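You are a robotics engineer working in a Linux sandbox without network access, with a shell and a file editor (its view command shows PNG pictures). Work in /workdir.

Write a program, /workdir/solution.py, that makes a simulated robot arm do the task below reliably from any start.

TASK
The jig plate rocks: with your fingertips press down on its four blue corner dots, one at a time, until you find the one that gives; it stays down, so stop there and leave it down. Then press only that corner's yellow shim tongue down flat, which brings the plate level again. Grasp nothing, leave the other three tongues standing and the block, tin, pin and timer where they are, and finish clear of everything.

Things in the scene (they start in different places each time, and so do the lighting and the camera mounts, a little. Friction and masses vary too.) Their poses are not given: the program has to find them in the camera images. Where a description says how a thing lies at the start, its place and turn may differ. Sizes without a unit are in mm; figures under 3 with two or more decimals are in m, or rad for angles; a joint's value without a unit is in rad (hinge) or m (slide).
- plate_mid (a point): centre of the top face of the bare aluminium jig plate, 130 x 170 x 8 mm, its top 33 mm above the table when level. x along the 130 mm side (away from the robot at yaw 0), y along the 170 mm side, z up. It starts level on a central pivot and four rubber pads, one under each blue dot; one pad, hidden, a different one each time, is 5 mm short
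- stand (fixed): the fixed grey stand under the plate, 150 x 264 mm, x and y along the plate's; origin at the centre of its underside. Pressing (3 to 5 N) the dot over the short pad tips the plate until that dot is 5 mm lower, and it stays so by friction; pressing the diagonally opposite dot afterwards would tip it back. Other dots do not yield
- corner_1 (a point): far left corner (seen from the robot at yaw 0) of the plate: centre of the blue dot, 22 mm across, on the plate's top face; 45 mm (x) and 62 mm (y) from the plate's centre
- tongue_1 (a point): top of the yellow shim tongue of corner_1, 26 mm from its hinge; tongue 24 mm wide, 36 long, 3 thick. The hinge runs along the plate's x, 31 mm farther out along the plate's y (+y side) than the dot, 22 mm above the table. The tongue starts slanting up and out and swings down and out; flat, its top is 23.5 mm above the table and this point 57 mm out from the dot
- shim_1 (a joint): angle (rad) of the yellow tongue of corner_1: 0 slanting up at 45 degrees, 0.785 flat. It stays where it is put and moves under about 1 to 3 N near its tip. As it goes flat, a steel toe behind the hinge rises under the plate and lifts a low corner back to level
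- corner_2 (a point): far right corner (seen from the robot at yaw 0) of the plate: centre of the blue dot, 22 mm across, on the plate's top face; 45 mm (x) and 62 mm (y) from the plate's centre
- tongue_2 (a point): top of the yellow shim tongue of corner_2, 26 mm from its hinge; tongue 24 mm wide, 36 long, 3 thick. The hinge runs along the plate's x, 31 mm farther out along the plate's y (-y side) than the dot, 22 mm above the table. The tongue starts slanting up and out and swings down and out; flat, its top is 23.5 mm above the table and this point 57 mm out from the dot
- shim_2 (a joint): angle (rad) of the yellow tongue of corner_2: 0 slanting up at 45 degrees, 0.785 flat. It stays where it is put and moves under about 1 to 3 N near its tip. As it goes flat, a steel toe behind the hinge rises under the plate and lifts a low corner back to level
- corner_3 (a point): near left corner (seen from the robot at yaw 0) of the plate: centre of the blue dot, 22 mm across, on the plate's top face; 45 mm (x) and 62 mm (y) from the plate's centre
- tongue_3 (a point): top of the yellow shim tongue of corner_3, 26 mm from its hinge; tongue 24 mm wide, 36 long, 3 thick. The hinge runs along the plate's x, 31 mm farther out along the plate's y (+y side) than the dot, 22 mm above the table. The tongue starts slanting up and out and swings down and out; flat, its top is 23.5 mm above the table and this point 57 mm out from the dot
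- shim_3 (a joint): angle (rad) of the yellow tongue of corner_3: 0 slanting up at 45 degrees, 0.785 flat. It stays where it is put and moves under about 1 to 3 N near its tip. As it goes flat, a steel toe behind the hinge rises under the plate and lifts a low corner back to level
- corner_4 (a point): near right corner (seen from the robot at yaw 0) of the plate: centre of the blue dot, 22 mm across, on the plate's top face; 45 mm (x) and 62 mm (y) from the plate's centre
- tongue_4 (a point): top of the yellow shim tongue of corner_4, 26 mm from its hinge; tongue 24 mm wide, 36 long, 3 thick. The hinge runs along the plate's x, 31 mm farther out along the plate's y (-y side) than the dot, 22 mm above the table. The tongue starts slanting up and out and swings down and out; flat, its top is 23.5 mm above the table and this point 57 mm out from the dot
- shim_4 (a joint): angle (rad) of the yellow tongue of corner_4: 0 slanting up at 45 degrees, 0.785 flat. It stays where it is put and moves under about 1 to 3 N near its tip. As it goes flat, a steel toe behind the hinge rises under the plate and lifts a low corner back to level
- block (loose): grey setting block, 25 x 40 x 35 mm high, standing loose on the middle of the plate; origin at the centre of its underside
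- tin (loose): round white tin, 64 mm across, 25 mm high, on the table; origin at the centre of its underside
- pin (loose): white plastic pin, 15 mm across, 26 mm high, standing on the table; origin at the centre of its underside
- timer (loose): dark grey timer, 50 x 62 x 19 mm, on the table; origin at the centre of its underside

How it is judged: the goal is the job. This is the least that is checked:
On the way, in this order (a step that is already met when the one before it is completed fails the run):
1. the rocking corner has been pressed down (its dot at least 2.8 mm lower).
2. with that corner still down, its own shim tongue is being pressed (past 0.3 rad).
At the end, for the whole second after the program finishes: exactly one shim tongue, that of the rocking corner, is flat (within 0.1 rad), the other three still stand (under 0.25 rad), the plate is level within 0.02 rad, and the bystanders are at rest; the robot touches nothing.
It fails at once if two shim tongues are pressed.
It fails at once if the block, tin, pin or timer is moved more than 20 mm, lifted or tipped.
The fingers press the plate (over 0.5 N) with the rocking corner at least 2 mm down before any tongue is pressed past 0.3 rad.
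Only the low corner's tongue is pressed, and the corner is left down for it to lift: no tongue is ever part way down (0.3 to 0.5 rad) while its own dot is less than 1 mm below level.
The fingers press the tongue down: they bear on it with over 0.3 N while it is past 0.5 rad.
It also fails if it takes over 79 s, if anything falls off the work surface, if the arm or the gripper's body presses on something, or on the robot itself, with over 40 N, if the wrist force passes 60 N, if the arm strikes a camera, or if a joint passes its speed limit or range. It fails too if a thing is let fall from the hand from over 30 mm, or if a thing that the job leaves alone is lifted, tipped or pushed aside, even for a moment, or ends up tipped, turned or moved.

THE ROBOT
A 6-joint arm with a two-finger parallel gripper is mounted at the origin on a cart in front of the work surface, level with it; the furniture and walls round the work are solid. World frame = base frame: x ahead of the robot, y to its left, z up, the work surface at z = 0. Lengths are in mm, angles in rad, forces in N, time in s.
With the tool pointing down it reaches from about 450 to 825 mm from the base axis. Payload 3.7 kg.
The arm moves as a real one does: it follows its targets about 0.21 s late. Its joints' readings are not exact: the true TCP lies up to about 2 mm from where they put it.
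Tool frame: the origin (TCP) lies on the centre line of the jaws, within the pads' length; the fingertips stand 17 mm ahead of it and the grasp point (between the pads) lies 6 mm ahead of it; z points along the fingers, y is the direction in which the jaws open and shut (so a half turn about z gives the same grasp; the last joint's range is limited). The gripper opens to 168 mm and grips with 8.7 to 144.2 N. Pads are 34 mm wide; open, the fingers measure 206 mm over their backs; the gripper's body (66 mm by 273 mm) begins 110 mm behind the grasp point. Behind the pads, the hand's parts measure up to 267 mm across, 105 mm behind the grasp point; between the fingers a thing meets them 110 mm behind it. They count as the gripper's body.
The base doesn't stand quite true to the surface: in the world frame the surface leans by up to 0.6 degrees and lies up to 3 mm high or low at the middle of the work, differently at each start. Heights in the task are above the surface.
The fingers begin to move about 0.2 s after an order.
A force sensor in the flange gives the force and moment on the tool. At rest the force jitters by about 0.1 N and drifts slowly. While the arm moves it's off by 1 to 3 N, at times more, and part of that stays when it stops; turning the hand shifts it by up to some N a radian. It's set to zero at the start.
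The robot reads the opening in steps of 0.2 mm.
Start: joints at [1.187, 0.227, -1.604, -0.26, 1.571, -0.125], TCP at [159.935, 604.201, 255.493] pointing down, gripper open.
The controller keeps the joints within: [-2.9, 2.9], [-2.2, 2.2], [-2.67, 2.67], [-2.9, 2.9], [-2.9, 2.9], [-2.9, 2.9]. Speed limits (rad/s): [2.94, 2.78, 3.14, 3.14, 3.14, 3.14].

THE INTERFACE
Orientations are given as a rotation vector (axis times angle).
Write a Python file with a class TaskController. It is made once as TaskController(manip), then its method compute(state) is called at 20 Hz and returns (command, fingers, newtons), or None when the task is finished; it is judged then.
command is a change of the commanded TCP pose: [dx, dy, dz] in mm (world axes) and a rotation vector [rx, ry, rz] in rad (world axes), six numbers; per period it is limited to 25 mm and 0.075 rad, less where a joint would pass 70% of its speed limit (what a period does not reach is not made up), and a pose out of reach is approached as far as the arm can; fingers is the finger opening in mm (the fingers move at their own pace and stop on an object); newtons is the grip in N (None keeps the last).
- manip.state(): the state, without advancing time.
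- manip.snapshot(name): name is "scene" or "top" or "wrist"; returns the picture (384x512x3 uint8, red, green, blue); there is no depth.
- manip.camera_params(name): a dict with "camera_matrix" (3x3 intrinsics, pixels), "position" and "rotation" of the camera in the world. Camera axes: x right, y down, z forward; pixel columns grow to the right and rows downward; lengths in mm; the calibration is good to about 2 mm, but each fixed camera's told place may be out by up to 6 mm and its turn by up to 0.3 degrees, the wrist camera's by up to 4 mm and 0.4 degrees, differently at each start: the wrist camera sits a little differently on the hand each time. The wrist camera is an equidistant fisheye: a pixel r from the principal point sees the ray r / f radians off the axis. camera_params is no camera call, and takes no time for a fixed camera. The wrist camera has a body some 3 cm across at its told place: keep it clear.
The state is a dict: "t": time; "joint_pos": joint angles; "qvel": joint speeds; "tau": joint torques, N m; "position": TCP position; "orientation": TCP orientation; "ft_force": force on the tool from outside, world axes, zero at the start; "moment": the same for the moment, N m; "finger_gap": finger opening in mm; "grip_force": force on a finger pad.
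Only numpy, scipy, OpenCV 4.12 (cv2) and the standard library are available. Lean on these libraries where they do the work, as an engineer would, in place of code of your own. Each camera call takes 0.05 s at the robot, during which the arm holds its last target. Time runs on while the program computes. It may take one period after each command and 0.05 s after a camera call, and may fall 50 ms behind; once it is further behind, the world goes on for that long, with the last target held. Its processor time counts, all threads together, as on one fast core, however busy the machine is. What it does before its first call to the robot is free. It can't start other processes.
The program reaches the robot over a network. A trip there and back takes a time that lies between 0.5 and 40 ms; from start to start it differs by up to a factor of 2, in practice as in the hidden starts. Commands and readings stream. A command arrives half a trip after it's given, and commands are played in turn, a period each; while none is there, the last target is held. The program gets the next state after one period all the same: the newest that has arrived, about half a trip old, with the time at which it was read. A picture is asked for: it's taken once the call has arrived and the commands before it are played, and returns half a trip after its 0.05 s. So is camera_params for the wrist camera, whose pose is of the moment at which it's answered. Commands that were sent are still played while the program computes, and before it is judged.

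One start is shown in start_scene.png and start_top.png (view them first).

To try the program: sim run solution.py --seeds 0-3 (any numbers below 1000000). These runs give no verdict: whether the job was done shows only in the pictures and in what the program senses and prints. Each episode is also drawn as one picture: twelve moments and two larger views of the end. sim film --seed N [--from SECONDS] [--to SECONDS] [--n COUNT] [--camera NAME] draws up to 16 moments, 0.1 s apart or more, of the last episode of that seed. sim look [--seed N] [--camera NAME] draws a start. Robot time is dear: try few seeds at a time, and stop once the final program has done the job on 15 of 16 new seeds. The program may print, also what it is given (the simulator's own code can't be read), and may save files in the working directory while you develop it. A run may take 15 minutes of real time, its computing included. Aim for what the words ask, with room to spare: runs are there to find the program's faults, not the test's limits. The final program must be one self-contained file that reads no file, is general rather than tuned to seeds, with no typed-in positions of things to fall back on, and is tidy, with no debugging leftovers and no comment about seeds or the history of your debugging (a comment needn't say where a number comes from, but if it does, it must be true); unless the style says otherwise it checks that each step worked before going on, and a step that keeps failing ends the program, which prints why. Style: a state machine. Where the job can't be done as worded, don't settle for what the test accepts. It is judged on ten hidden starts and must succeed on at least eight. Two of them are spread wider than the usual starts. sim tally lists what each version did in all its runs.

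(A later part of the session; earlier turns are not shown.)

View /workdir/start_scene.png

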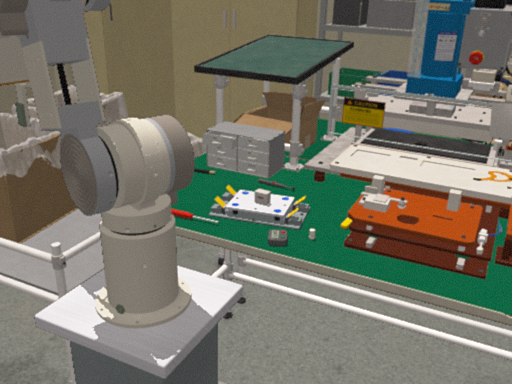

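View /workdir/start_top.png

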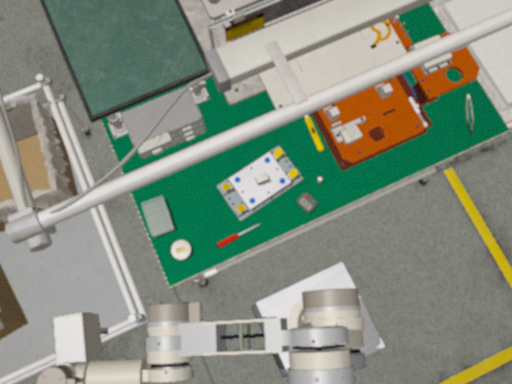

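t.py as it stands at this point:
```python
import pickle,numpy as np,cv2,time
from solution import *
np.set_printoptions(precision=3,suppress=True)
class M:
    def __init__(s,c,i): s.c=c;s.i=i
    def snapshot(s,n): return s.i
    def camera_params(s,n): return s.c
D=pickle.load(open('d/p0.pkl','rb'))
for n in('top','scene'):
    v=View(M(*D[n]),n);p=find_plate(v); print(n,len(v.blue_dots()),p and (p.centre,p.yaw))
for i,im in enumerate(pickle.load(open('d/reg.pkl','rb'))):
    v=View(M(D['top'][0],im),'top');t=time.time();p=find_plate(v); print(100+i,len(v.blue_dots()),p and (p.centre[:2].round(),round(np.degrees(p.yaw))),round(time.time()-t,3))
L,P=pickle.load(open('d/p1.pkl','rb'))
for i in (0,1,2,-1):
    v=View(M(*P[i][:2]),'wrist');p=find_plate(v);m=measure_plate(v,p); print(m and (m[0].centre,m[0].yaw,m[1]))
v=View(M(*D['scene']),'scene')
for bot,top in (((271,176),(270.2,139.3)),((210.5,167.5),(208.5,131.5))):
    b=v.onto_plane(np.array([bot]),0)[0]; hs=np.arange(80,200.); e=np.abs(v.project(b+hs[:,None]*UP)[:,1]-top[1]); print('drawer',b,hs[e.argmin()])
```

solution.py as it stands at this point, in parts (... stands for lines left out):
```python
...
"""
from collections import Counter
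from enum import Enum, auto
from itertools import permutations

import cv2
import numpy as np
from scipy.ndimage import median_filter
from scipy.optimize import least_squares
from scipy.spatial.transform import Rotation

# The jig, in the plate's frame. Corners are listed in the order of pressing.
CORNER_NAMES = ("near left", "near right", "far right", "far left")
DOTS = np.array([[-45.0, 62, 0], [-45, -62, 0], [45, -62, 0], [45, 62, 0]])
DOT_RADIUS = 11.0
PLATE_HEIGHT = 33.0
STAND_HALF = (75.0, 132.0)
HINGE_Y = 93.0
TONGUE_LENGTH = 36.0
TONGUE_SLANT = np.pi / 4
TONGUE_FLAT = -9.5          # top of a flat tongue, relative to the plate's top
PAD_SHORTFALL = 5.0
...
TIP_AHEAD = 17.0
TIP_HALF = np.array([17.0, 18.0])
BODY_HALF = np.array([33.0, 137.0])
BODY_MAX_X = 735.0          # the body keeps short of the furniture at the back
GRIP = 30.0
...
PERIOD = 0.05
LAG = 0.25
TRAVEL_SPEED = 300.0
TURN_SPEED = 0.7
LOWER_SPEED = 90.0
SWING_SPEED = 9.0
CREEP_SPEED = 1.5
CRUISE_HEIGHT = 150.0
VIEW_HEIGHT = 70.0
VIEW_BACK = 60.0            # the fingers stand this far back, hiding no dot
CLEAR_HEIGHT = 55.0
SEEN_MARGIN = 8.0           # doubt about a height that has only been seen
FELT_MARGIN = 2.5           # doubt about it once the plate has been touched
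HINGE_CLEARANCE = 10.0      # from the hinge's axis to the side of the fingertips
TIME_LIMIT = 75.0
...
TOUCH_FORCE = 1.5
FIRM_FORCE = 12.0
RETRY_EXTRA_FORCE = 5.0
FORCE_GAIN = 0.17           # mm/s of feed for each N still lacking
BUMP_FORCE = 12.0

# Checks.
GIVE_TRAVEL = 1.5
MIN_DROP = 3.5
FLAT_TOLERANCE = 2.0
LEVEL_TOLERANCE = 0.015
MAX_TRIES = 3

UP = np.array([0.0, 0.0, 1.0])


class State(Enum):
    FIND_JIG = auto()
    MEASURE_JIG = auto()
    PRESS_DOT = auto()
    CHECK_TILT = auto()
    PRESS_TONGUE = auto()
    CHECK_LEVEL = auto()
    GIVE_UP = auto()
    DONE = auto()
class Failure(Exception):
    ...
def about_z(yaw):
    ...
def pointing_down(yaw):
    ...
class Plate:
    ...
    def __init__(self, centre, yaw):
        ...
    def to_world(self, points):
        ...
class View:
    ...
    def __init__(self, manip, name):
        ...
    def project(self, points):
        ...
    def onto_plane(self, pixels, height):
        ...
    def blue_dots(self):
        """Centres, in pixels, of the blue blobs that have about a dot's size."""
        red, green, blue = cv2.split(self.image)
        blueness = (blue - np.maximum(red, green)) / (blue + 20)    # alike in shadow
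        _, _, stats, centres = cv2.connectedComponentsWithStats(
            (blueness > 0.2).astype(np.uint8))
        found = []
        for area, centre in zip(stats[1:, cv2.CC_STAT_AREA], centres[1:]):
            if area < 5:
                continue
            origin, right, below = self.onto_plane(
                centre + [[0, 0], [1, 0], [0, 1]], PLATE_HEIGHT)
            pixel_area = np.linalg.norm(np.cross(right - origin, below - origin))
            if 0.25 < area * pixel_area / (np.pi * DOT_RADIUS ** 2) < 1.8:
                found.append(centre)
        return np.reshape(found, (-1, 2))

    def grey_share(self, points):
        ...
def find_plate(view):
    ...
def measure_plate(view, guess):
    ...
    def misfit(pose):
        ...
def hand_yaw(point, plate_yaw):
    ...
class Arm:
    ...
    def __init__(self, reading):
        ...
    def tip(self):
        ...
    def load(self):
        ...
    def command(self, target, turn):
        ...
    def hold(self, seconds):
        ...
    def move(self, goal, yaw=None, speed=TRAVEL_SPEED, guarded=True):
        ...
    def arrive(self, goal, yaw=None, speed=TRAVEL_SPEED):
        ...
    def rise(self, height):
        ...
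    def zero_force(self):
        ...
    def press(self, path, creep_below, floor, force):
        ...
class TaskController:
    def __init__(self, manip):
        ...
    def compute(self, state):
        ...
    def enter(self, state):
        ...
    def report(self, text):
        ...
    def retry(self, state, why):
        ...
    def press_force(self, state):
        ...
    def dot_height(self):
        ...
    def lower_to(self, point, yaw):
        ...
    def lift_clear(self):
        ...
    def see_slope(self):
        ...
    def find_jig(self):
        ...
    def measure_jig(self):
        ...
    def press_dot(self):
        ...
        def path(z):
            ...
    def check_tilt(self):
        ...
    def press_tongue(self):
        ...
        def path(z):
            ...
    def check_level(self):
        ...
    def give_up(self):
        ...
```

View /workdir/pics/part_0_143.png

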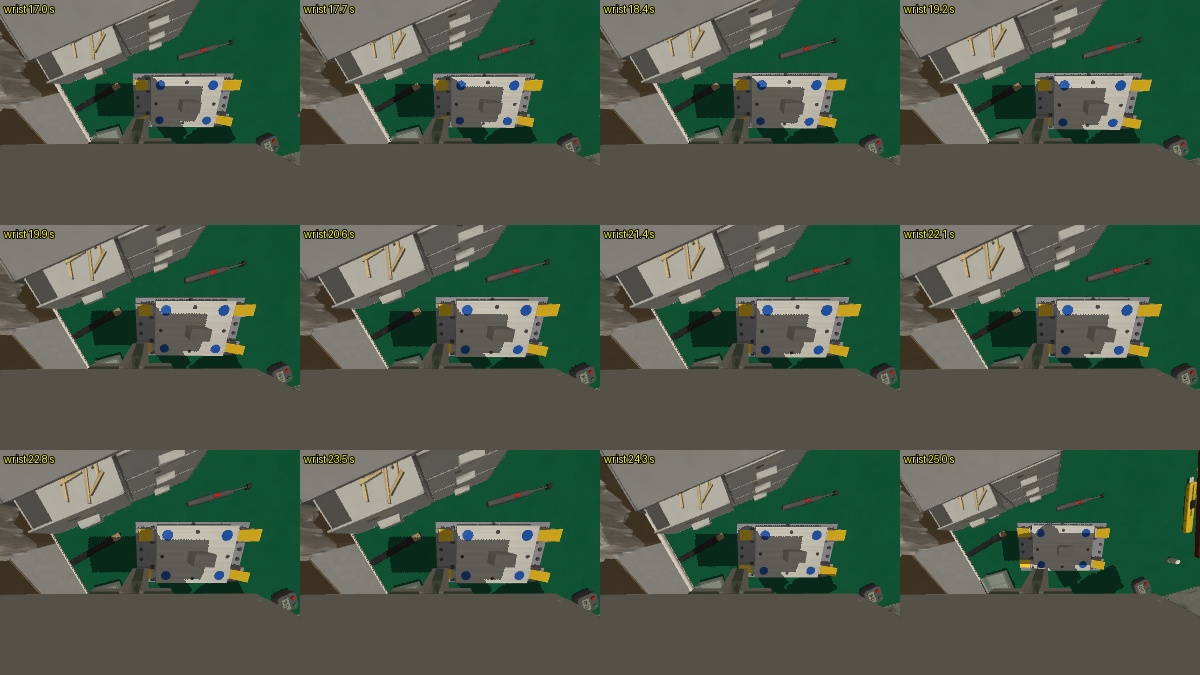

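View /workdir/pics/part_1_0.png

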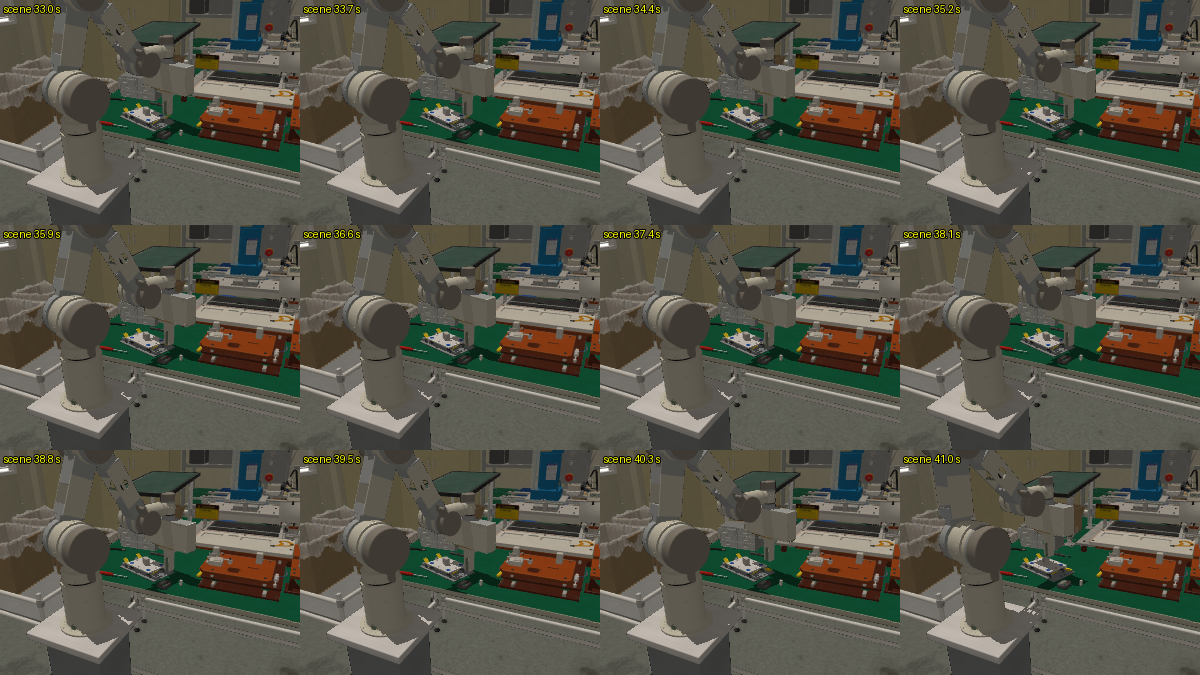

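```bash
cd /workdir; cat > wrap.txt <<'E'

import pickle
_Base=TaskController
class _M:
    def __init__(s,m): s.m=m; s.pics=[]
    def state(s): return s.m.state()
    def snapshot(s,n): s.im=s.m.snapshot(n); return s.im
    def camera_params(s,n):
        c=s.m.camera_params(n); s.pics.append((n,c,s.im)); return c
class TaskController(_Base):
    def __init__(s,m):
        s.log=[]; super().__init__(_M(m)); s.extra=s.more()
    def more(s):
        for y in (110,-110):
            yield from s.arm.arrive(s.plate.to_world([-60,y,60]),s.plate.yaw); View(s.manip,'wrist')
        # heights by touch afterwards: the opposite corner's neighbours cannot tell tilt, so touch lightly at the corner itself
        dot=s.plate.to_world(DOTS[s.corner]); h=s.felt[s.corner]
        yield from s.lower_to(np.r_[dot[:2],h+1.2],hand_yaw(dot,s.plate.yaw))
        yield from s.arm.zero_force()
        while s.arm.load<1.5 and s.arm.target[2]>h-6:
            yield s.arm.command(s.arm.target-UP*.03,s.arm.turn)
        print('retouch',s.arm.tip[2]-h)
        yield from s.lift_clear()
    def compute(s,st):
        s.log.append((s.state.name,s.arm.target.copy(),s.arm.force_zero,st))
        c=super().compute(st)
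        if c is None:
            c=next(s.extra,None)
            if c is not None: return c,0,GRIP
            pickle.dump((s.log,s.manip.pics,s.plate.centre,s.plate.yaw,s.corner),open('d/run_%d.pkl'%s.plate.centre[0],'wb'))
        return c
E
cat solution.py wrap.txt > dev.py; for s in 145 118 141; do sim run dev.py --seeds $s; done; ls d/run*
```

```text
seed 145: ran (51.18 s)
  peaks (forces smoothed over 0.04 s; joint_speed as a share of its limit): {'wrist_N': 21.14, 'joint_speed': 0.26}
  printed:
      0.0 s FIND_JIG: top camera sees the plate at [470. -17.]
      4.6 s MEASURE_JIG: plate at [473.3 -23.5  36. ], yaw -0.114
     15.9 s PRESS_DOT: near left dot, touched at 32.1 mm, gave 0.1 mm
     21.0 s PRESS_DOT: near right dot, touched at 32.6 mm, gave 0.1 mm
     28.9 s PRESS_DOT: far right dot, touched at 32.8 mm, gave 3.3 mm
     30.2 s CHECK_TILT: far right dot is 5.2 mm down
     38.9 s PRESS_TONGUE: tongue stopped +0.1 mm from flat
     40.4 s CHECK_LEVEL: plate level within 0.013 rad; done
    retouch -0.1829567952407345
seed 145 drawn, picture: /workdir/pics/film_7_145.png
1 run
seed 118: ran (56.54 s)
  peaks (forces smoothed over 0.04 s; joint_speed as a share of its limit): {'wrist_N': 16.64, 'joint_speed': 0.29}
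  printed:
      0.0 s FIND_JIG: top camera sees the plate at [577. 110.]
      5.2 s MEASURE_JIG: plate at [582.1 109.4  32.3], yaw -0.509
     13.3 s PRESS_DOT: near left dot, touched at 33.9 mm, gave 0.1 mm
     19.3 s PRESS_DOT: near right dot, touched at 33.2 mm, gave 0.1 mm
     25.0 s PRESS_DOT: far right dot, touched at 33.2 mm, gave 0.1 mm
     33.0 s PRESS_DOT: far left dot, touched at 33.8 mm, gave 3.7 mm
     34.3 s CHECK_TILT: far left dot is 3.8 mm down
     43.7 s PRESS_TONGUE: tongue stopped -0.1 mm from flat
     45.1 s CHECK_LEVEL: plate level within 0.003 rad; done
    retouch -0.3450402600718192
seed 118 drawn, picture: /workdir/pics/film_8_118.png
1 run
seed 141: ran (40.93 s)
  peaks (forces smoothed over 0.04 s; joint_speed as a share of its limit): {'wrist_N': 15.76, 'joint_speed': 0.19}
  printed:
      0.0 s FIND_JIG: top camera sees the plate at [568.  50.]
      5.0 s MEASURE_JIG: plate at [569.9  54.1  39.2], yaw -0.422
     18.5 s PRESS_DOT: near left dot, touched at 36.3 mm, gave 3.6 mm
     19.6 s CHECK_TILT: near left dot is 4.6 mm down
     28.5 s PRESS_TONGUE: tongue stopped -0.1 mm from flat
     29.8 s CHECK_LEVEL: plate level within 0.013 rad; done
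    retouch -0.21732934256047542
seed 141 drawn, picture: /workdir/pics/film_9_141.png
1 run
d/run_473.pkl
d/run_569.pkl
d/run_582.pkl
```

```bash
cd /workdir; cat > e.py <<'E'
import pickle,numpy as np,cv2,glob
from solution import *
np.set_printoptions(precision=3,suppress=True,linewidth=150)
class M:
    def __init__(s,c,i): s.c=c;s.i=i
    def snapshot(s,n): return s.i
    def camera_params(s,n): return s.c
rows=[]
for f in sorted(glob.glob('d/run*')):
    log,pics,c,yaw,k=pickle.load(open(f,'rb')); pl=Plate(c,yaw); print(f,k)
    V=[View(M(p[1],p[2]),p[0]) for p in pics[1:]]
    base=None
    for v in V[:3]:
        s=v.blue_dots(); e=v.project(pl.to_world(DOTS)); px=s[np.linalg.norm(e[:,None]-s,axis=2).argmin(1)]
        w=(v.onto_plane(px,c[2])-c)@pl.axes
        if base is None: base=w
        print(v.position,(w-base)[:,:2].ravel())
    rows.append(np.hstack([cv2.resize(v.image[40:260,60:460,::-1].astype('u1'),None,fx=1.25,fy=1.25) for v in (V[0],V[2],V[3],V[4])]))
    if '582' in f:
        for n,t,z,s in [l for l in log if l[0]=='PRESS_TONGUE'][::4]: print('%.1f %.1f'%(s['t'],s['position'][2]-17),(s['ft_force']-[0,0,z]).round(1))
    print('max load by state',{n:round(max(l[3]['ft_force'][2]-l[2] for l in log if l[0]==n),1) for n in set(l[0] for l in log)})
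cv2.imwrite('m.png',np.vstack(rows))
cv2.imwrite('m2.png',cv2.resize(V[0].image[100:230,140:380,::-1].astype('u1'),None,fx=7,fy=7,interpolation=0))
E
python3 e.py
```

View /workdir/m.png

View /workdir/m2.png

```text
d/run_473.pkl 2
[500.086 -43.374 325.577] [0. 0. 0. 0. 0. 0. 0. 0.]
[500.274 -43.954 323.56 ] [-0.634  1.253  0.575 -0.381  0.196  0.57   0.68  -0.075]
[500.204 -44.13  323.7  ] [-0.01   0.507  0.241  0.073  0.12   0.181  0.302  0.315]
max load by state {'DONE': np.float64(2.0), 'CHECK_TILT': np.float64(1.2), 'PRESS_DOT': np.float64(18.4), 'FIND_JIG': np.float64(2.8), 'PRESS_TONGUE': np.float64(12.8), 'CHECK_LEVEL': np.float64(2.0), 'MEASURE_JIG': np.float64(3.0)}
d/run_569.pkl 0
[588.669  16.316 325.553] [0. 0. 0. 0. 0. 0. 0. 0.]
[588.788  16.786 323.837] [ 0.923 -1.079 -0.145  0.234  0.184 -0.232 -0.176  0.532]
[588.812  17.012 323.788] [ 0.429  0.     0.153 -0.095  0.497 -0.236  0.186  0.149]
max load by state {'DONE': np.float64(2.1), 'CHECK_TILT': np.float64(0.7), 'PRESS_DOT': np.float64(12.9), 'FIND_JIG': np.float64(2.1), 'PRESS_TONGUE': np.float64(12.3), 'CHECK_LEVEL': np.float64(2.7), 'MEASURE_JIG': np.float64(1.8)}
d/run_582.pkl 3
[594.492  74.91  325.532] [0. 0. 0. 0. 0. 0. 0. 0.]
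[594.822  74.76  323.539] [ 0.491  0.787 -0.561 -0.203  0.502  0.196  0.551 -0.668]
[594.807  75.109 323.612] [ 0.039  0.309  0.001 -0.012  0.303  0.048  0.43   0.285]
34.5 103.0 [ 0.2 -2.1 -0.2]
34.7 104.2 [-2.  -2.9 -0.9]
34.9 102.6 [-2.4 -2.4  1.1]
35.1 97.1 [-0.6 -2.7  1.6]
35.3 90.8 [ 0.8 -0.6 -0.1]
35.5 85.7 [ 0.9 -1.5 -1.6]
35.7 82.0 [ 0.4 -1.3  1.1]
35.9 69.3 [ 0.2 -1.1  0.2]
36.1 56.4 [ 0.6 -1.3 -0.7]
36.3 55.4 [ 0.8 -2.   0.1]
36.5 55.0 [ 0.3 -1.9  0.1]
36.7 54.5 [ 0.1 -1.9  0.3]
36.9 53.9 [ 0.2 -2.  -0.2]
37.1 52.1 [ 0.2 -1.9 -0.3]
37.3 50.2 [-0.2 -1.9  0.2]
37.5 47.9 [-0.2 -1.2 -0.4]
37.7 46.6 [-0.2 -1.8 -0.2]
37.9 45.0 [-1.1 -2.2  0.7]
38.1 43.3 [-0.8 -1.7  0.9]
38.3 41.5 [-0.2 -1.   1.2]
38.5 39.8 [0.1 0.1 1.6]
38.7 38.0 [ 0.8 -0.1  1.4]
38.9 36.1 [ 0.4 -0.1  1.3]
39.1 34.3 [ 0.7 -0.2  1.8]
39.3 32.5 [1.3 0.1 2. ]
39.5 30.7 [1.  0.  2.4]
39.7 29.0 [ 0.9 -0.1  1.9]
39.9 28.1 [ 0.8 -0.   1.9]
40.1 27.7 [ 0.3 -0.2  2.2]
40.3 27.3 [0.2 0.3 2.2]
40.5 27.0 [ 0.2 -0.1  2.3]
40.7 26.7 [0.2 0.  2.5]
40.9 26.5 [-0.1  0.2  2.5]
41.1 26.2 [-0.2  0.5  2.2]
41.3 25.9 [-0.5  0.2  2.3]
41.5 25.6 [-0.6  0.4  2.5]
41.7 25.4 [-0.6  0.3  2.5]
41.9 25.1 [-1.1  0.1  2.6]
42.1 24.8 [-1.6  0.5  2.9]
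42.3 24.5 [-1.3  0.9  3.2]
42.5 24.4 [-4.1  0.6  7.3]
42.7 24.3 [-6.   0.1  9.6]
42.9 24.3 [-7.3 -0.2 11.4]
43.1 24.3 [-8.2 -0.5 12.4]
43.3 24.5 [ 2.  -0.7  1.2]
43.5 37.7 [ 0.1 -1.4 -2.4]
43.7 69.7 [-0.  -1.6  0.2]
max load by state {'DONE': np.float64(1.9), 'CHECK_TILT': np.float64(2.0), 'PRESS_DOT': np.float64(13.8), 'FIND_JIG': np.float64(1.8), 'PRESS_TONGUE': np.float64(12.6), 'CHECK_LEVEL': np.float64(1.3), 'MEASURE_JIG': np.float64(2.2)}
```

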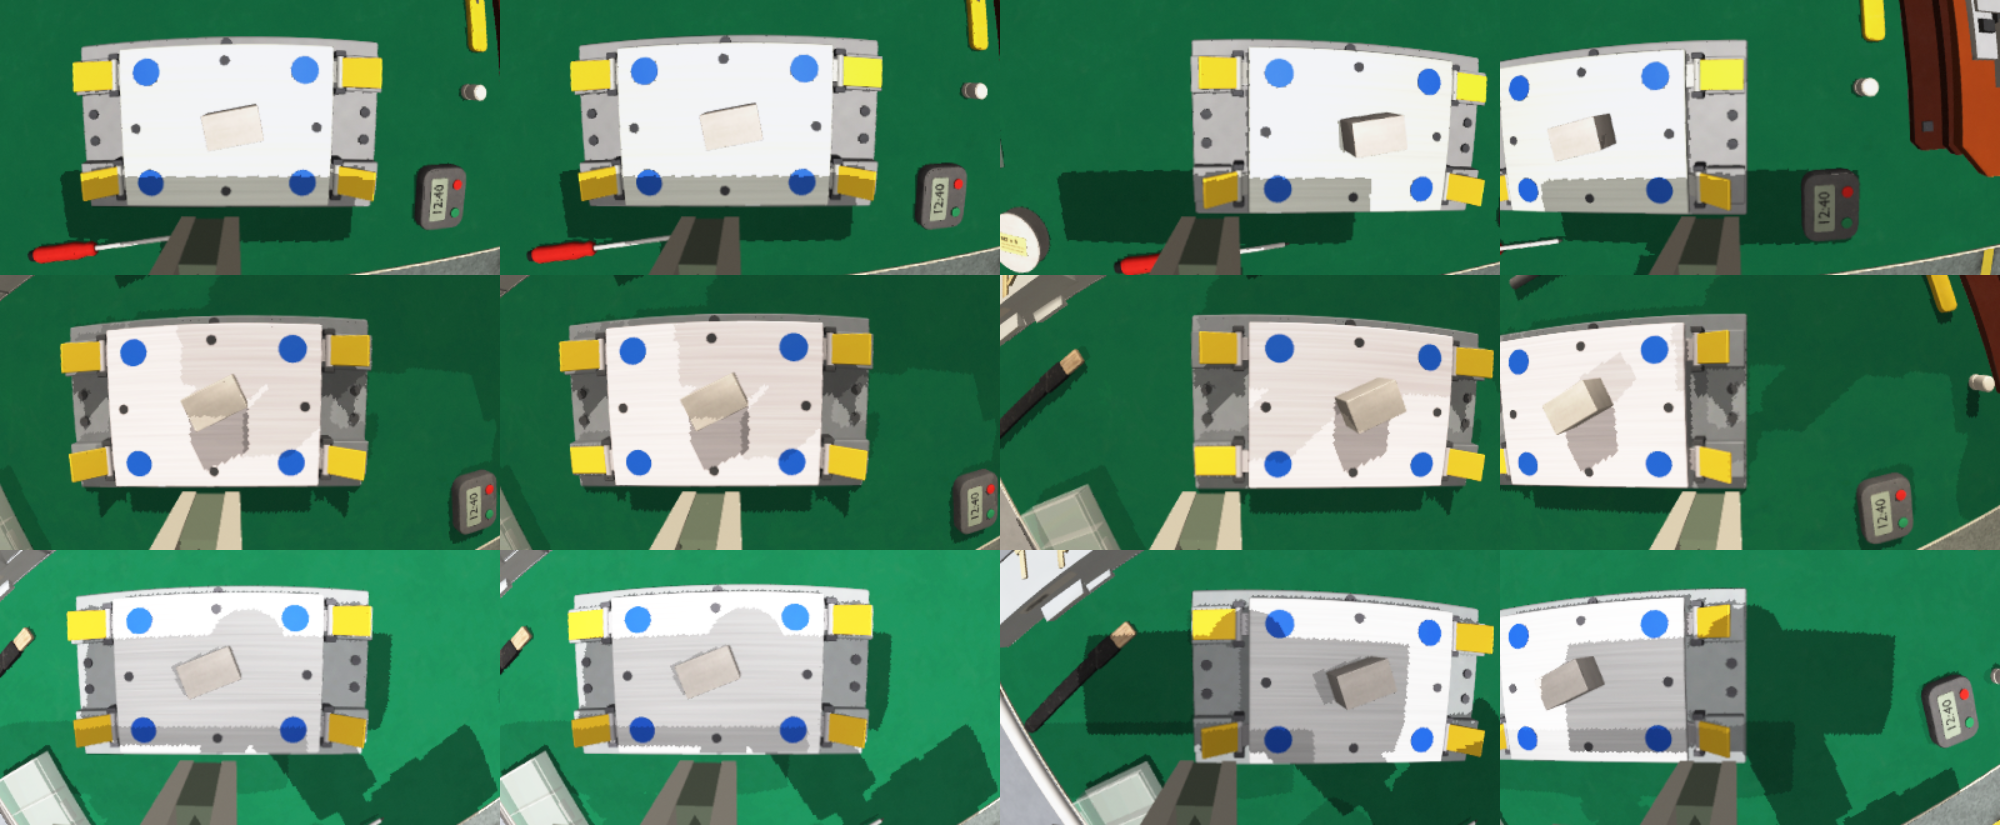

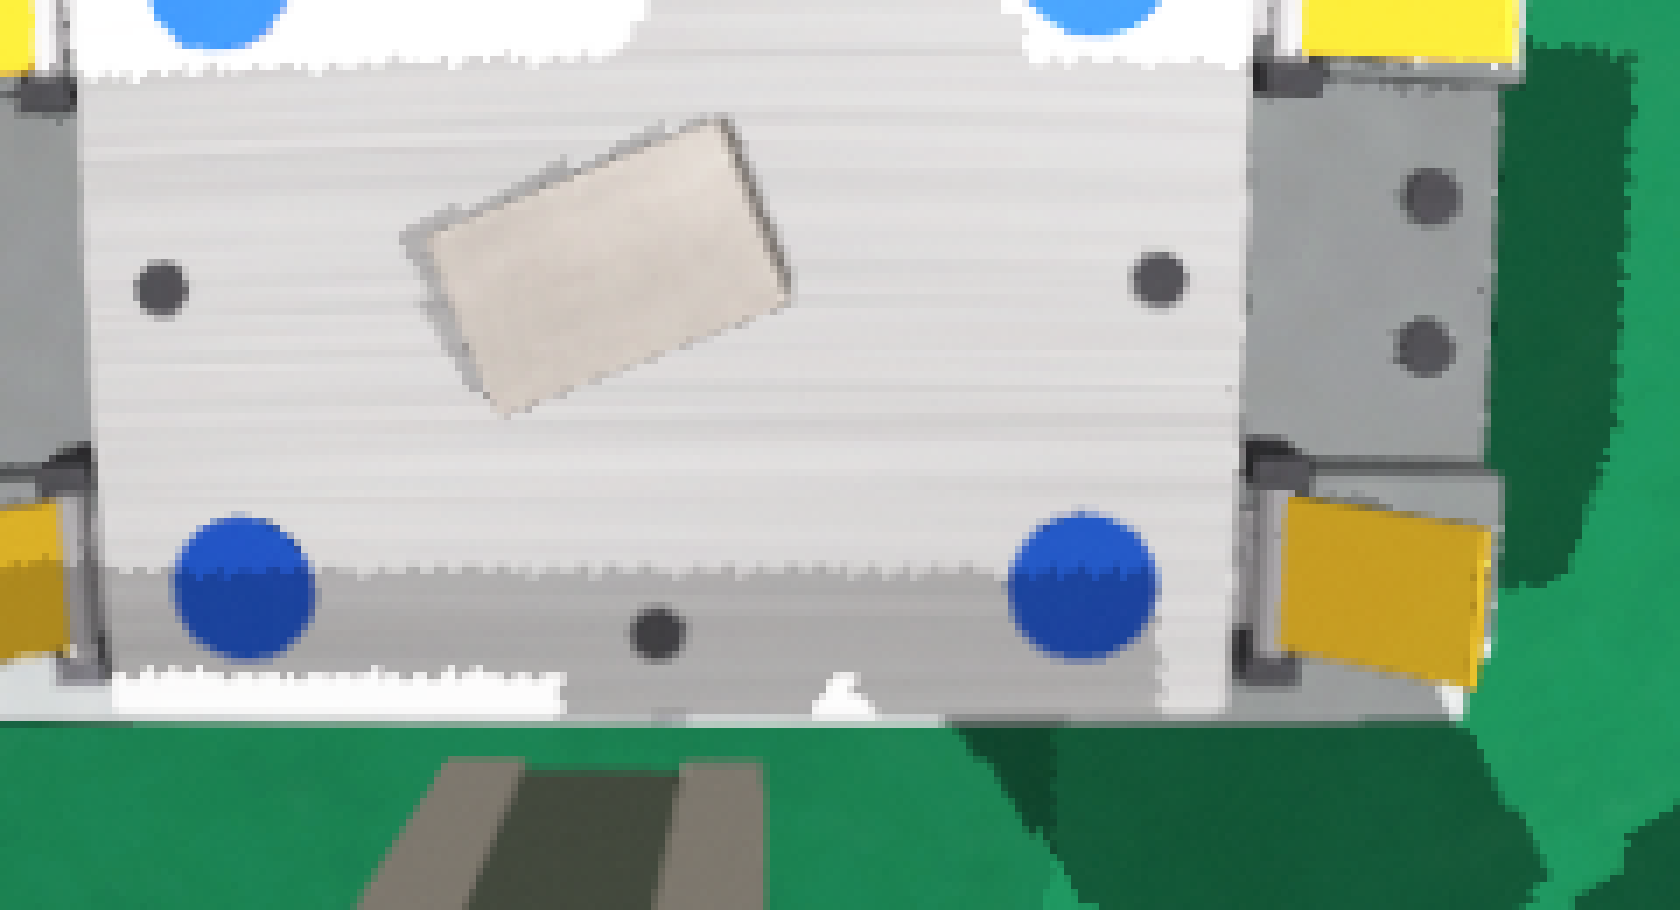

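```bash
cd /workdir; python3 - <<'E'
s=open('solution.py').read()
a=s.index("        red, green, blue = cv2.split"); b=s.index("            origin, right, below")
s=s[:a]+'''        red, green, blue = cv2.split(self.image)
        blueness = (blue - red) / (blue + 20) * (blue > 1.1 * green)    # alike in shadow
        cover = np.clip((blueness - 0.1) / 0.45, 0, 1)      # share of a pixel that is blue
        _, labels = cv2.connectedComponents((blueness > 0.3).astype(np.uint8))
        labels = grey_dilation(labels, size=3)              # take in the soft rim
        found = []
        for label, box in enumerate(find_objects(labels), 1):
            weights = cover[box] * (labels[box] == label)
            area = weights.sum()
            if area < 5:
                continue
            centre = np.add(center_of_mass(weights), [box[0].start, box[1].start])[::-1]
'''+s[b:]
s=s.replace("blueness = (blue - red) / (blue + 20) * (blue > 1.1 * green)    # alike in shadow","blueness = (blue - red) / (blue + 20) * (blue > green)      # alike in shadow")
s=s.replace("from scipy.ndimage import median_filter","from scipy.ndimage import center_of_mass, find_objects, grey_dilation, median_filter")
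open('solution.py','w').write(s)
E
cat > f.py <<'E'
import pickle,numpy as np,cv2,glob,time
from solution import *
np.set_printoptions(precision=3,suppress=True,linewidth=150)
class M:
    def __init__(s,c,i): s.c=c;s.i=i
    def snapshot(s,n): return s.i
    def camera_params(s,n): return s.c
for f in sorted(glob.glob('d/run*')):
    log,pics,c,yaw,k=pickle.load(open(f,'rb')); pl=Plate(c,yaw)
    V=[View(M(p[1],p[2]),p[0]) for p in pics[1:]]
    t=time.time();S=[measure_plate(v,pl)[1] for v in V]
    print(f,[(round(-DOTS[k,:2]@(s-S[0]),2),round(np.linalg.norm(s-S[0]),3)) for s in S[1:]],(time.time()-t)/5)
    for g in (.4,1.4,1.8): print(g,len(View(M(pics[1][1],np.clip(pics[1][2]*g,0,255)),'wrist').blue_dots()),end='; ')
    print()
E
python3 f.py; python3 t.py | awk '{printf "%s | ", $0} NR%2==0{print ""}'
```

```text
d/run_473.pkl [(np.float64(4.68), np.float64(0.064)), (np.float64(0.7), np.float64(0.009)), (np.float64(0.7), np.float64(0.01)), (np.float64(0.81), np.float64(0.011))] 0.030963420867919922
0.4 4; 1.4 4; 1.8 4; 
d/run_569.pkl [(np.float64(4.4), np.float64(0.061)), (np.float64(0.59), np.float64(0.008)), (np.float64(0.71), np.float64(0.009)), (np.float64(0.51), np.float64(0.009))] 0.014561033248901368
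0.4 4; 1.4 4; 1.8 4; 
d/run_582.pkl [(np.float64(4.02), np.float64(0.055)), (np.float64(0.23), np.float64(0.003)), (np.float64(0.2), np.float64(0.003)), (np.float64(-0.05), np.float64(0.001))] 0.022227716445922852
0.4 4; 1.4 4; 1.8 2; 
top 5 (array([511.732,  -0.075,  33.   ]), np.float64(-0.360305006419102)) | scene 5 (array([517.279,   0.485,  33.   ]), np.float64(-0.37147849882864925)) | 
100 4 (array([556., 135.]), 3) 0.029 | 101 4 (array([536., -10.]), -17) 0.027 | 
102 5 (array([547.,  94.]), -17) 0.029 | 103 4 (array([533.,  92.]), 8) 0.028 | 
104 4 (array([528.,  98.]), -9) 0.024 | 105 4 (array([502.,  45.]), -19) 0.024 | 
106 5 (array([574., -17.]), 15) 0.026 | 107 4 (array([577., -55.]), -10) 0.028 | 
108 5 (array([580., -31.]), 6) 0.031 | 109 5 (array([567.,  63.]), -12) 0.026 | 
110 6 (array([531.,  87.]), -11) 0.025 | 111 6 (array([492.,  47.]), -5) 0.025 | 
112 5 (array([572.,  68.]), -15) 0.024 | 113 5 (array([586., -31.]), -7) 0.026 | 
114 4 (array([523.,   8.]), 9) 0.029 | 115 4 (array([561., -38.]), -9) 0.03 | 
116 5 (array([582., 123.]), 2) 0.027 | 117 5 (array([555.,  81.]), 9) 0.023 | 
118 5 (array([586., 109.]), -29) 0.023 | 119 4 (array([524.,  98.]), -21) 0.023 | 
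120 4 (array([542.,  27.]), 25) 0.022 | 121 5 (array([554.,  62.]), 9) 0.021 | 
122 6 (array([533., -37.]), -3) 0.026 | 123 6 (array([531.,  19.]), 4) 0.028 | 
124 5 (array([533., -14.]), 17) 0.028 | 125 5 (array([512., 130.]), -12) 0.03 | 
126 5 (array([501.,  52.]), -8) 0.023 | 127 5 (array([572., -15.]), 19) 0.026 | 
128 5 (array([578., 101.]), 13) 0.029 | 129 5 (array([551., -14.]), 0) 0.03 | 
130 4 (array([548.,  46.]), 15) 0.029 | 131 4 (array([544.,  63.]), -19) 0.031 | 
132 6 (array([579.,  88.]), 10) 0.025 | 133 4 (array([500., -22.]), -21) 0.018 | 
134 5 (array([549., -56.]), -11) 0.02 | 135 5 (array([580., -32.]), -11) 0.019 | 
136 4 (array([536., -48.]), -19) 0.016 | 137 4 (array([528.,  68.]), 16) 0.028 | 
138 5 (array([556.,   1.]), 19) 0.026 | 139 6 (array([482., -17.]), -13) 0.019 | 
140 4 (array([565.,  17.]), 8) 0.018 | 141 5 (array([576.,  53.]), -24) 0.019 | 
142 5 (array([584., -25.]), 12) 0.021 | 143 4 (array([615., 103.]), -20) 0.023 | 
144 5 (array([549., -69.]), -17) 0.028 | 145 4 (array([478., -25.]), -7) 0.028 | 
146 6 (array([506., -52.]), -2) 0.022 | 147 5 (array([535.,  51.]), -14) 0.022 | 
(array([505.151,   0.304,  38.464]), np.float64(-0.3481190021813041), array([-0.014,  0.011])) | (array([505.628,  -0.096,  38.538]), np.float64(-0.3488968759845288), array([-0.007,  0.014])) | 
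(array([505.803,   0.429,  38.561]), np.float64(-0.3488017739875522), array([-0.007,  0.013])) | (array([506.175,   0.298,  39.904]), np.float64(-0.345383581593913), array([-0.056,  0.046])) | 
drawer [784.309  74.972   0.   ] 132.0 | drawer [785.182 318.419   0.   ] 135.0 |
```

```bash
cd /workdir; sed -i 's/^MIN_DROP = 3.5/MIN_DROP = 3.2/; s/^LEVEL_TOLERANCE = 0.015/LEVEL_TOLERANCE = 0.017/' solution.py; sim run solution.py --seeds 500-503; sim run solution.py --seeds 504-507
```

```text
seed 500: ran (37.18 s)
  peaks (forces smoothed over 0.04 s; joint_speed as a share of its limit): {'wrist_N': 17.15, 'joint_speed': 0.23}
  printed:
      0.0 s FIND_JIG: top camera sees the plate at [523.  53.]
      4.4 s MEASURE_JIG: plate at [517.   54.2  30.8], yaw -0.141
     12.4 s PRESS_DOT: near left dot, touched at 31.6 mm, gave 0.0 mm
     17.0 s PRESS_DOT: near right dot, touched at 32.5 mm, gave 0.1 mm
     24.7 s PRESS_DOT: far right dot, touched at 32.8 mm, gave 3.8 mm
     26.0 s CHECK_TILT: far right dot is 4.3 mm down
     34.4 s PRESS_TONGUE: tongue stopped +0.1 mm from flat
     35.8 s CHECK_LEVEL: plate level within 0.005 rad; done
seed 501: ran (36.36 s)
  peaks (forces smoothed over 0.04 s; joint_speed as a share of its limit): {'wrist_N': 17.52, 'joint_speed': 0.24}
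  printed:
      0.0 s FIND_JIG: top camera sees the plate at [496.  21.]
      4.8 s MEASURE_JIG: plate at [507.7  14.9  33.8], yaw -0.369
     15.8 s PRESS_DOT: near left dot, touched at 30.6 mm, gave 0.1 mm
     23.9 s PRESS_DOT: near right dot, touched at 31.1 mm, gave 3.5 mm
     25.0 s CHECK_TILT: near right dot is 4.1 mm down
     33.7 s PRESS_TONGUE: tongue stopped -0.0 mm from flat
     35.0 s CHECK_LEVEL: plate level within 0.005 rad; done
seed 502: ran (34.22 s)
  peaks (forces smoothed over 0.04 s; joint_speed as a share of its limit): {'wrist_N': 15.5, 'joint_speed': 0.22}
  printed:
      0.0 s FIND_JIG: top camera sees the plate at [567.  41.]
      4.6 s MEASURE_JIG: plate at [565.   37.2  30.6], yaw -0.031
     12.5 s PRESS_DOT: near left dot, touched at 33.0 mm, gave 0.1 mm
     21.4 s PRESS_DOT: near right dot, touched at 32.1 mm, gave 3.5 mm
     22.5 s CHECK_TILT: near right dot is 4.4 mm down
     31.5 s PRESS_TONGUE: tongue stopped -0.6 mm from flat
     32.8 s CHECK_LEVEL: plate level within 0.006 rad; done
seed 503: ran (30.22 s)
  peaks (forces smoothed over 0.04 s; joint_speed as a share of its limit): {'wrist_N': 16.34, 'joint_speed': 0.22}
  printed:
      0.0 s FIND_JIG: top camera sees the plate at [590.   3.]
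      4.8 s MEASURE_JIG: plate at [598.5  -0.   34.7], yaw -0.113
     17.4 s PRESS_DOT: near left dot, touched at 33.3 mm, gave 3.4 mm
     18.5 s CHECK_TILT: near left dot is 4.5 mm down
     27.5 s PRESS_TONGUE: tongue stopped -0.3 mm from flat
     28.8 s CHECK_LEVEL: plate level within 0.008 rad; done
seed 500 drawn, picture: /workdir/pics/film_13_500.png
seed 501 drawn, picture: /workdir/pics/film_13_501.png
seed 502 drawn, picture: /workdir/pics/film_13_502.png
seed 503 drawn, picture: /workdir/pics/film_13_503.png
4 run
seed 504: ran (36.13 s)
  peaks (forces smoothed over 0.04 s; joint_speed as a share of its limit): {'wrist_N': 16.96, 'joint_speed': 0.22}
  printed:
      0.0 s FIND_JIG: top camera sees the plate at [599. -13.]
      4.9 s MEASURE_JIG: plate at [592.  -10.   37.1], yaw 0.085
     14.9 s PRESS_DOT: near left dot, touched at 35.9 mm, gave 0.1 mm
     23.2 s PRESS_DOT: near right dot, touched at 35.8 mm, gave 3.4 mm
     24.3 s CHECK_TILT: near right dot is 4.5 mm down
     33.5 s PRESS_TONGUE: tongue stopped -0.4 mm from flat
     34.8 s CHECK_LEVEL: plate level within 0.007 rad; done
seed 505: ran (28.78 s)
  peaks (forces smoothed over 0.04 s; joint_speed as a share of its limit): {'wrist_N': 17.32, 'joint_speed': 0.21}
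  printed:
      0.0 s FIND_JIG: top camera sees the plate at [507.  82.]
      4.8 s MEASURE_JIG: plate at [502.8  71.2  33.8], yaw -0.349
     16.2 s PRESS_DOT: near left dot, touched at 33.3 mm, gave 3.4 mm
     17.2 s CHECK_TILT: near left dot is 4.4 mm down
     26.1 s PRESS_TONGUE: tongue stopped -0.5 mm from flat
     27.4 s CHECK_LEVEL: plate level within 0.009 rad; done
seed 506: ran (50.13 s)
  peaks (forces smoothed over 0.04 s; joint_speed as a share of its limit): {'wrist_N': 17.21, 'joint_speed': 0.25}
  printed:
      0.0 s FIND_JIG: top camera sees the plate at [543.  28.]
      4.8 s MEASURE_JIG: plate at [546.6  27.3  37.6], yaw -0.322
     16.1 s PRESS_DOT: near left dot, touched at 34.3 mm, gave 0.1 mm
     21.1 s PRESS_DOT: near right dot, touched at 35.4 mm, gave 0.1 mm
     27.0 s PRESS_DOT: far right dot, touched at 35.6 mm, gave 0.1 mm
     36.4 s PRESS_DOT: far left dot, touched at 34.3 mm, gave 3.5 mm
     37.7 s CHECK_TILT: far left dot is 4.4 mm down
     47.4 s PRESS_TONGUE: tongue stopped -0.8 mm from flat
     48.8 s CHECK_LEVEL: plate level within 0.009 rad; done
seed 507: ran (48.43 s)
  peaks (forces smoothed over 0.04 s; joint_speed as a share of its limit): {'wrist_N': 17.52, 'joint_speed': 0.23}
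  printed:
      0.0 s FIND_JIG: top camera sees the plate at [540.  11.]
      4.7 s MEASURE_JIG: plate at [545.6   3.   33. ], yaw 0.181
     14.8 s PRESS_DOT: near left dot, touched at 31.5 mm, gave 0.1 mm
     20.2 s PRESS_DOT: near right dot, touched at 31.8 mm, gave 0.1 mm
     26.2 s PRESS_DOT: far right dot, touched at 31.6 mm, gave 0.0 mm
     35.0 s PRESS_DOT: far left dot, touched at 31.1 mm, gave 3.4 mm
     36.2 s CHECK_TILT: far left dot is 4.3 mm down
     45.6 s PRESS_TONGUE: tongue stopped -0.4 mm from flat
     47.0 s CHECK_LEVEL: plate level within 0.007 rad; done
seed 504 drawn, picture: /workdir/pics/film_17_504.png
seed 505 drawn, picture: /workdir/pics/film_17_505.png
seed 506 drawn, picture: /workdir/pics/film_17_506.png
seed 507 drawn, picture: /workdir/pics/film_17_507.png
4 run
```

```bash
cd /workdir; (sim run solution.py --seeds 508-511; sim run solution.py --seeds 512-515) | grep -v -e FIND_JIG -e printed -e drawn; sim tally
python3 - <<'E'
import cv2,glob,numpy as np
o=[]
for s in range(500,516):
    im=cv2.imread(glob.glob(f'pics/film_*_{s}.png')[0])[775:965,150:450]
    im=cv2.resize(im,None,fx=1.65,fy=1.65,interpolation=cv2.INTER_CUBIC); cv2.putText(im,str(s),(5,20),0,.7,(255,255,255),2); o.append(im)
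cv2.imwrite('m.png',np.vstack([np.hstack(o[i*4:i*4+4]) for i in range(4)]))
E
```

View /workdir/m.png

```text
seed 508: ran (40.28 s)
  peaks (forces smoothed over 0.04 s; joint_speed as a share of its limit): {'wrist_N': 19.23, 'joint_speed': 0.22}
      4.5 s MEASURE_JIG: plate at [493.4  63.   31.6], yaw -0.212
     13.8 s PRESS_DOT: near left dot, touched at 31.0 mm, gave 0.1 mm
     19.4 s PRESS_DOT: near right dot, touched at 30.6 mm, gave 0.1 mm
     27.2 s PRESS_DOT: far right dot, touched at 31.2 mm, gave 3.3 mm
     28.5 s CHECK_TILT: far right dot is 4.8 mm down
     37.5 s PRESS_TONGUE: tongue stopped -0.4 mm from flat
     38.9 s CHECK_LEVEL: plate level within 0.010 rad; done
seed 509: ran (34.53 s)
  peaks (forces smoothed over 0.04 s; joint_speed as a share of its limit): {'wrist_N': 15.08, 'joint_speed': 0.2}
      4.3 s MEASURE_JIG: plate at [523.3 125.2  34.2], yaw -0.131
     12.6 s PRESS_DOT: near left dot, touched at 36.2 mm, gave 0.2 mm
     21.7 s PRESS_DOT: near right dot, touched at 35.2 mm, gave 3.5 mm
     22.8 s CHECK_TILT: near right dot is 4.8 mm down
     31.9 s PRESS_TONGUE: tongue stopped -0.7 mm from flat
     33.2 s CHECK_LEVEL: plate level within 0.011 rad; done
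seed 510: ran (31.13 s)
  peaks (forces smoothed over 0.04 s; joint_speed as a share of its limit): {'wrist_N': 16.41, 'joint_speed': 0.23}
      4.7 s MEASURE_JIG: plate at [522.5 -17.7  32.9], yaw -0.296
     18.2 s PRESS_DOT: near left dot, touched at 30.4 mm, gave 3.4 mm
     19.3 s CHECK_TILT: near left dot is 4.5 mm down
     28.5 s PRESS_TONGUE: tongue stopped -0.2 mm from flat
     29.8 s CHECK_LEVEL: plate level within 0.010 rad; done
seed 511: ran (35.81 s)
  peaks (forces smoothed over 0.04 s; joint_speed as a share of its limit): {'wrist_N': 16.33, 'joint_speed': 0.22}
      4.4 s MEASURE_JIG: plate at [547.4 114.9  35.1], yaw 0.567
     13.7 s PRESS_DOT: near left dot, touched at 34.3 mm, gave 0.1 mm
     22.8 s PRESS_DOT: near right dot, touched at 33.1 mm, gave 3.4 mm
     23.8 s CHECK_TILT: near right dot is 4.6 mm down
     33.1 s PRESS_TONGUE: tongue stopped -0.8 mm from flat
     34.4 s CHECK_LEVEL: plate level within 0.010 rad; done
4 run
seed 512: ran (40.88 s)
  peaks (forces smoothed over 0.04 s; joint_speed as a share of its limit): {'wrist_N': 15.61, 'joint_speed': 0.21}
      4.4 s MEASURE_JIG: plate at [589.7  90.4  35.3], yaw -0.148
     14.8 s PRESS_DOT: near left dot, touched at 33.4 mm, gave 0.1 mm
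     19.9 s PRESS_DOT: near right dot, touched at 34.2 mm, gave 0.1 mm
     28.0 s PRESS_DOT: far right dot, touched at 34.4 mm, gave 3.6 mm
     29.3 s CHECK_TILT: far right dot is 4.6 mm down
     38.1 s PRESS_TONGUE: tongue stopped +0.1 mm from flat
     39.5 s CHECK_LEVEL: plate level within 0.012 rad; done
seed 513: ran (36.74 s)
  peaks (forces smoothed over 0.04 s; joint_speed as a share of its limit): {'wrist_N': 17.64, 'joint_speed': 0.22}
      4.5 s MEASURE_JIG: plate at [545.3  72.6  35.4], yaw 0.349
     15.5 s PRESS_DOT: near left dot, touched at 32.6 mm, gave 0.1 mm
     23.7 s PRESS_DOT: near right dot, touched at 32.7 mm, gave 3.3 mm
     24.8 s CHECK_TILT: near right dot is 4.6 mm down
     34.1 s PRESS_TONGUE: tongue stopped -0.2 mm from flat
     35.4 s CHECK_LEVEL: plate level within 0.012 rad; done
seed 514: ran (29.97 s)
  peaks (forces smoothed over 0.04 s; joint_speed as a share of its limit): {'wrist_N': 16.3, 'joint_speed': 0.2}
      5.3 s MEASURE_JIG: plate at [530.1  12.7  34.1], yaw -0.575
     17.2 s PRESS_DOT: near left dot, touched at 33.3 mm, gave 3.4 mm
     18.3 s CHECK_TILT: near left dot is 4.3 mm down
     27.3 s PRESS_TONGUE: tongue stopped -0.3 mm from flat
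     28.6 s CHECK_LEVEL: plate level within 0.009 rad; done
seed 515: ran (41.23 s)
  peaks (forces smoothed over 0.04 s; joint_speed as a share of its limit): {'wrist_N': 16.67, 'joint_speed': 0.24}
      4.8 s MEASURE_JIG: plate at [537.8  10.2  33.7], yaw 0.353
     14.0 s PRESS_DOT: near left dot, touched at 32.6 mm, gave 0.1 mm
     19.9 s PRESS_DOT: near right dot, touched at 31.6 mm, gave 0.1 mm
     28.0 s PRESS_DOT: far right dot, touched at 31.7 mm, gave 3.8 mm
     29.3 s CHECK_TILT: far right dot is 4.7 mm down
     38.5 s PRESS_TONGUE: tongue stopped -0.7 mm from flat
     39.9 s CHECK_LEVEL: plate level within 0.012 rad; done
4 run
version 1, probe0.py: 1 runs, on seeds 0; peak wrist force 0 N, highest fall 0 mm, largest shift of a thing to be left alone 0 mm
version 2, probe1.py: 1 runs, on seeds 0; peak wrist force 60 N, highest fall 0 mm, largest shift of a thing to be left alone 0 mm
version 3, probe1.py: 1 runs, on seeds 0; peak wrist force 19 N, highest fall 0 mm, largest shift of a thing to be left alone 2 mm
version 4, solution.py: 3 runs, on seeds 0,143,145; peak wrist force 21 N, highest fall 0 mm, largest shift of a thing to be left alone 0 mm
version 5, dev.py: 3 runs, on seeds 118,141,145; peak wrist force 21 N, highest fall 0 mm, largest shift of a thing to be left alone 0 mm
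version 6, solution.py as it stands: 16 runs, on seeds 500-515; peak wrist force 19 N, highest fall 0 mm, largest shift of a thing to be left alone 0 mm
```

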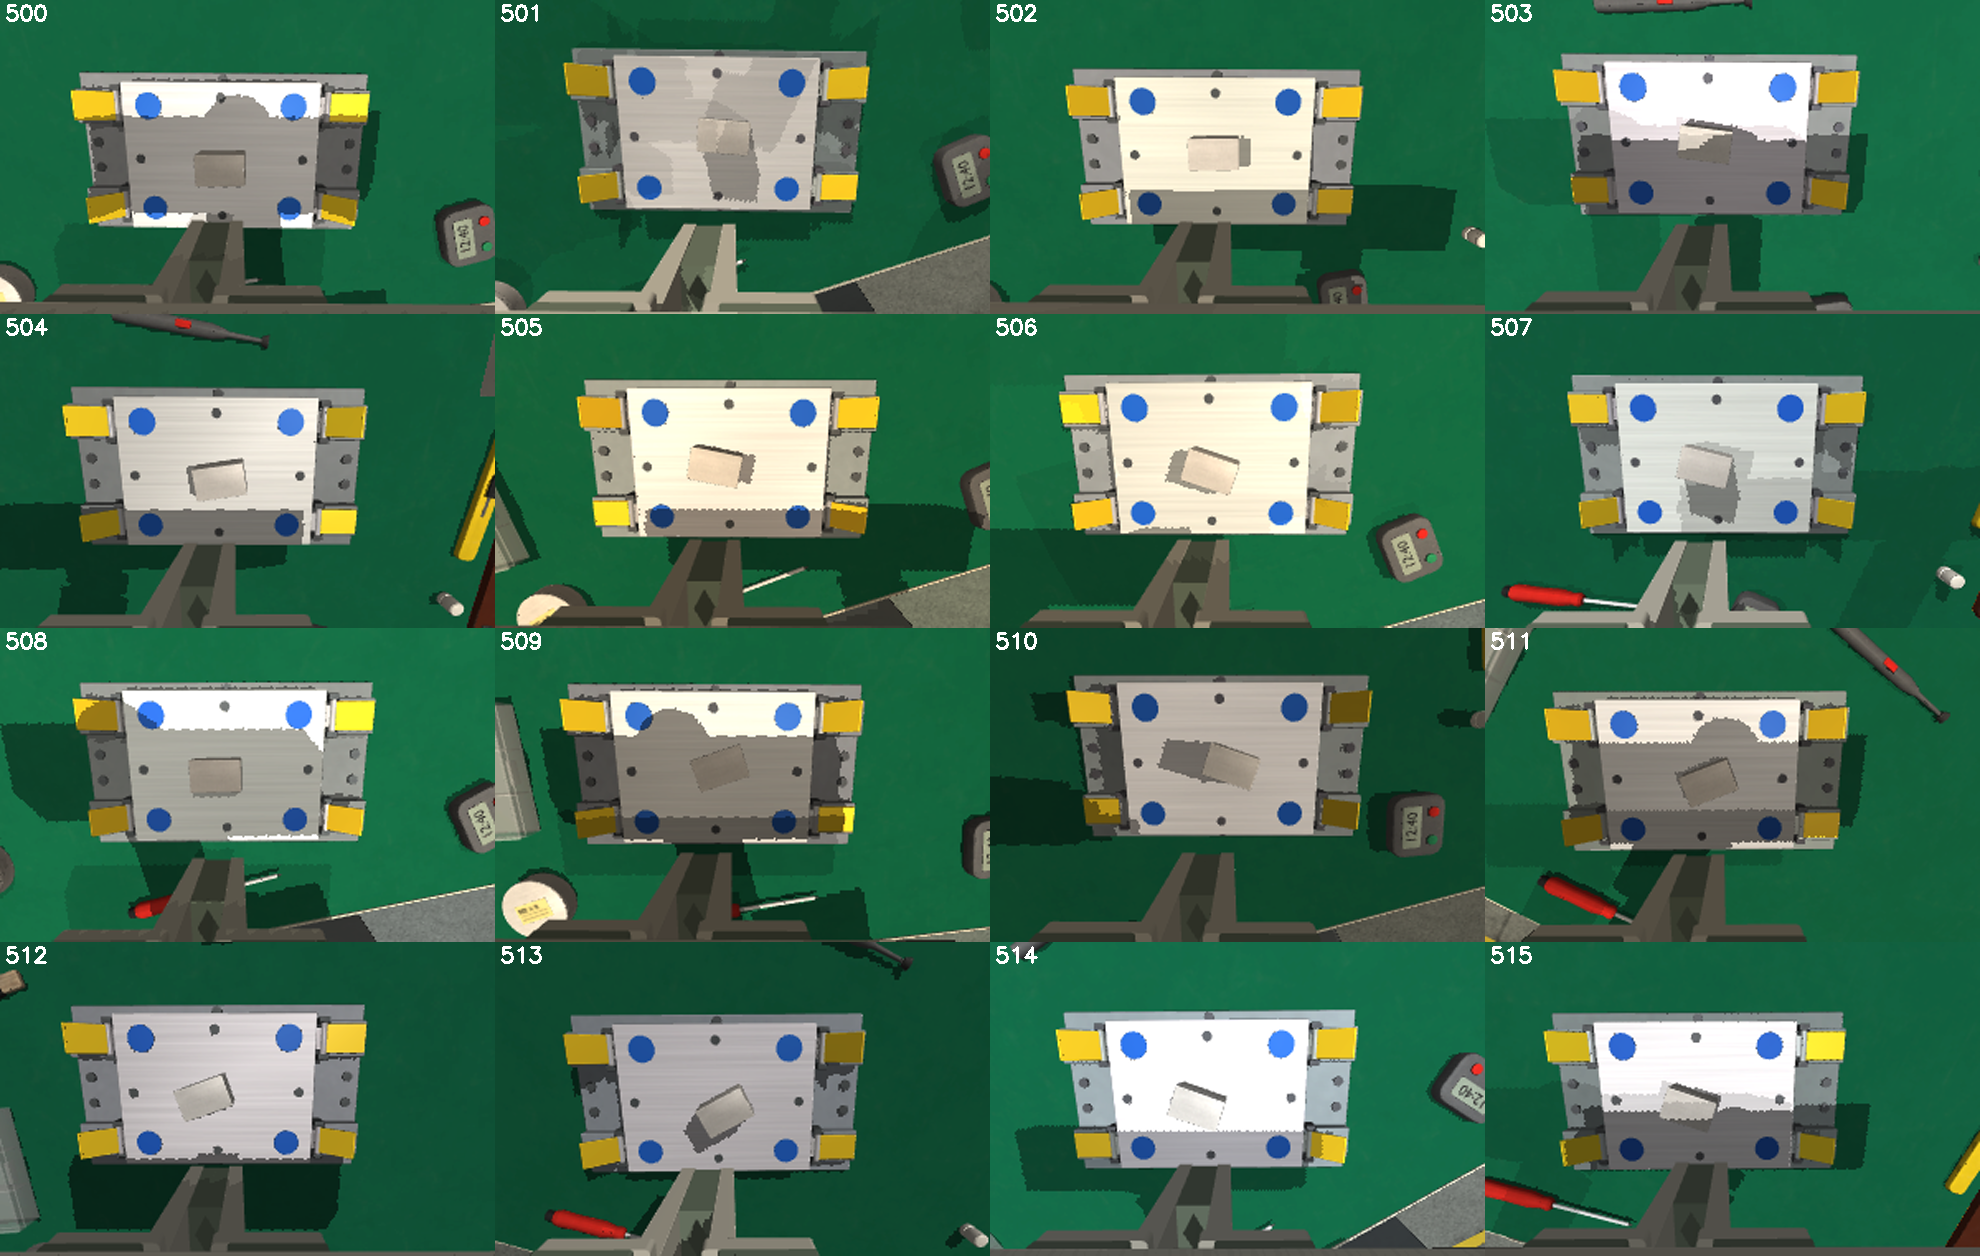

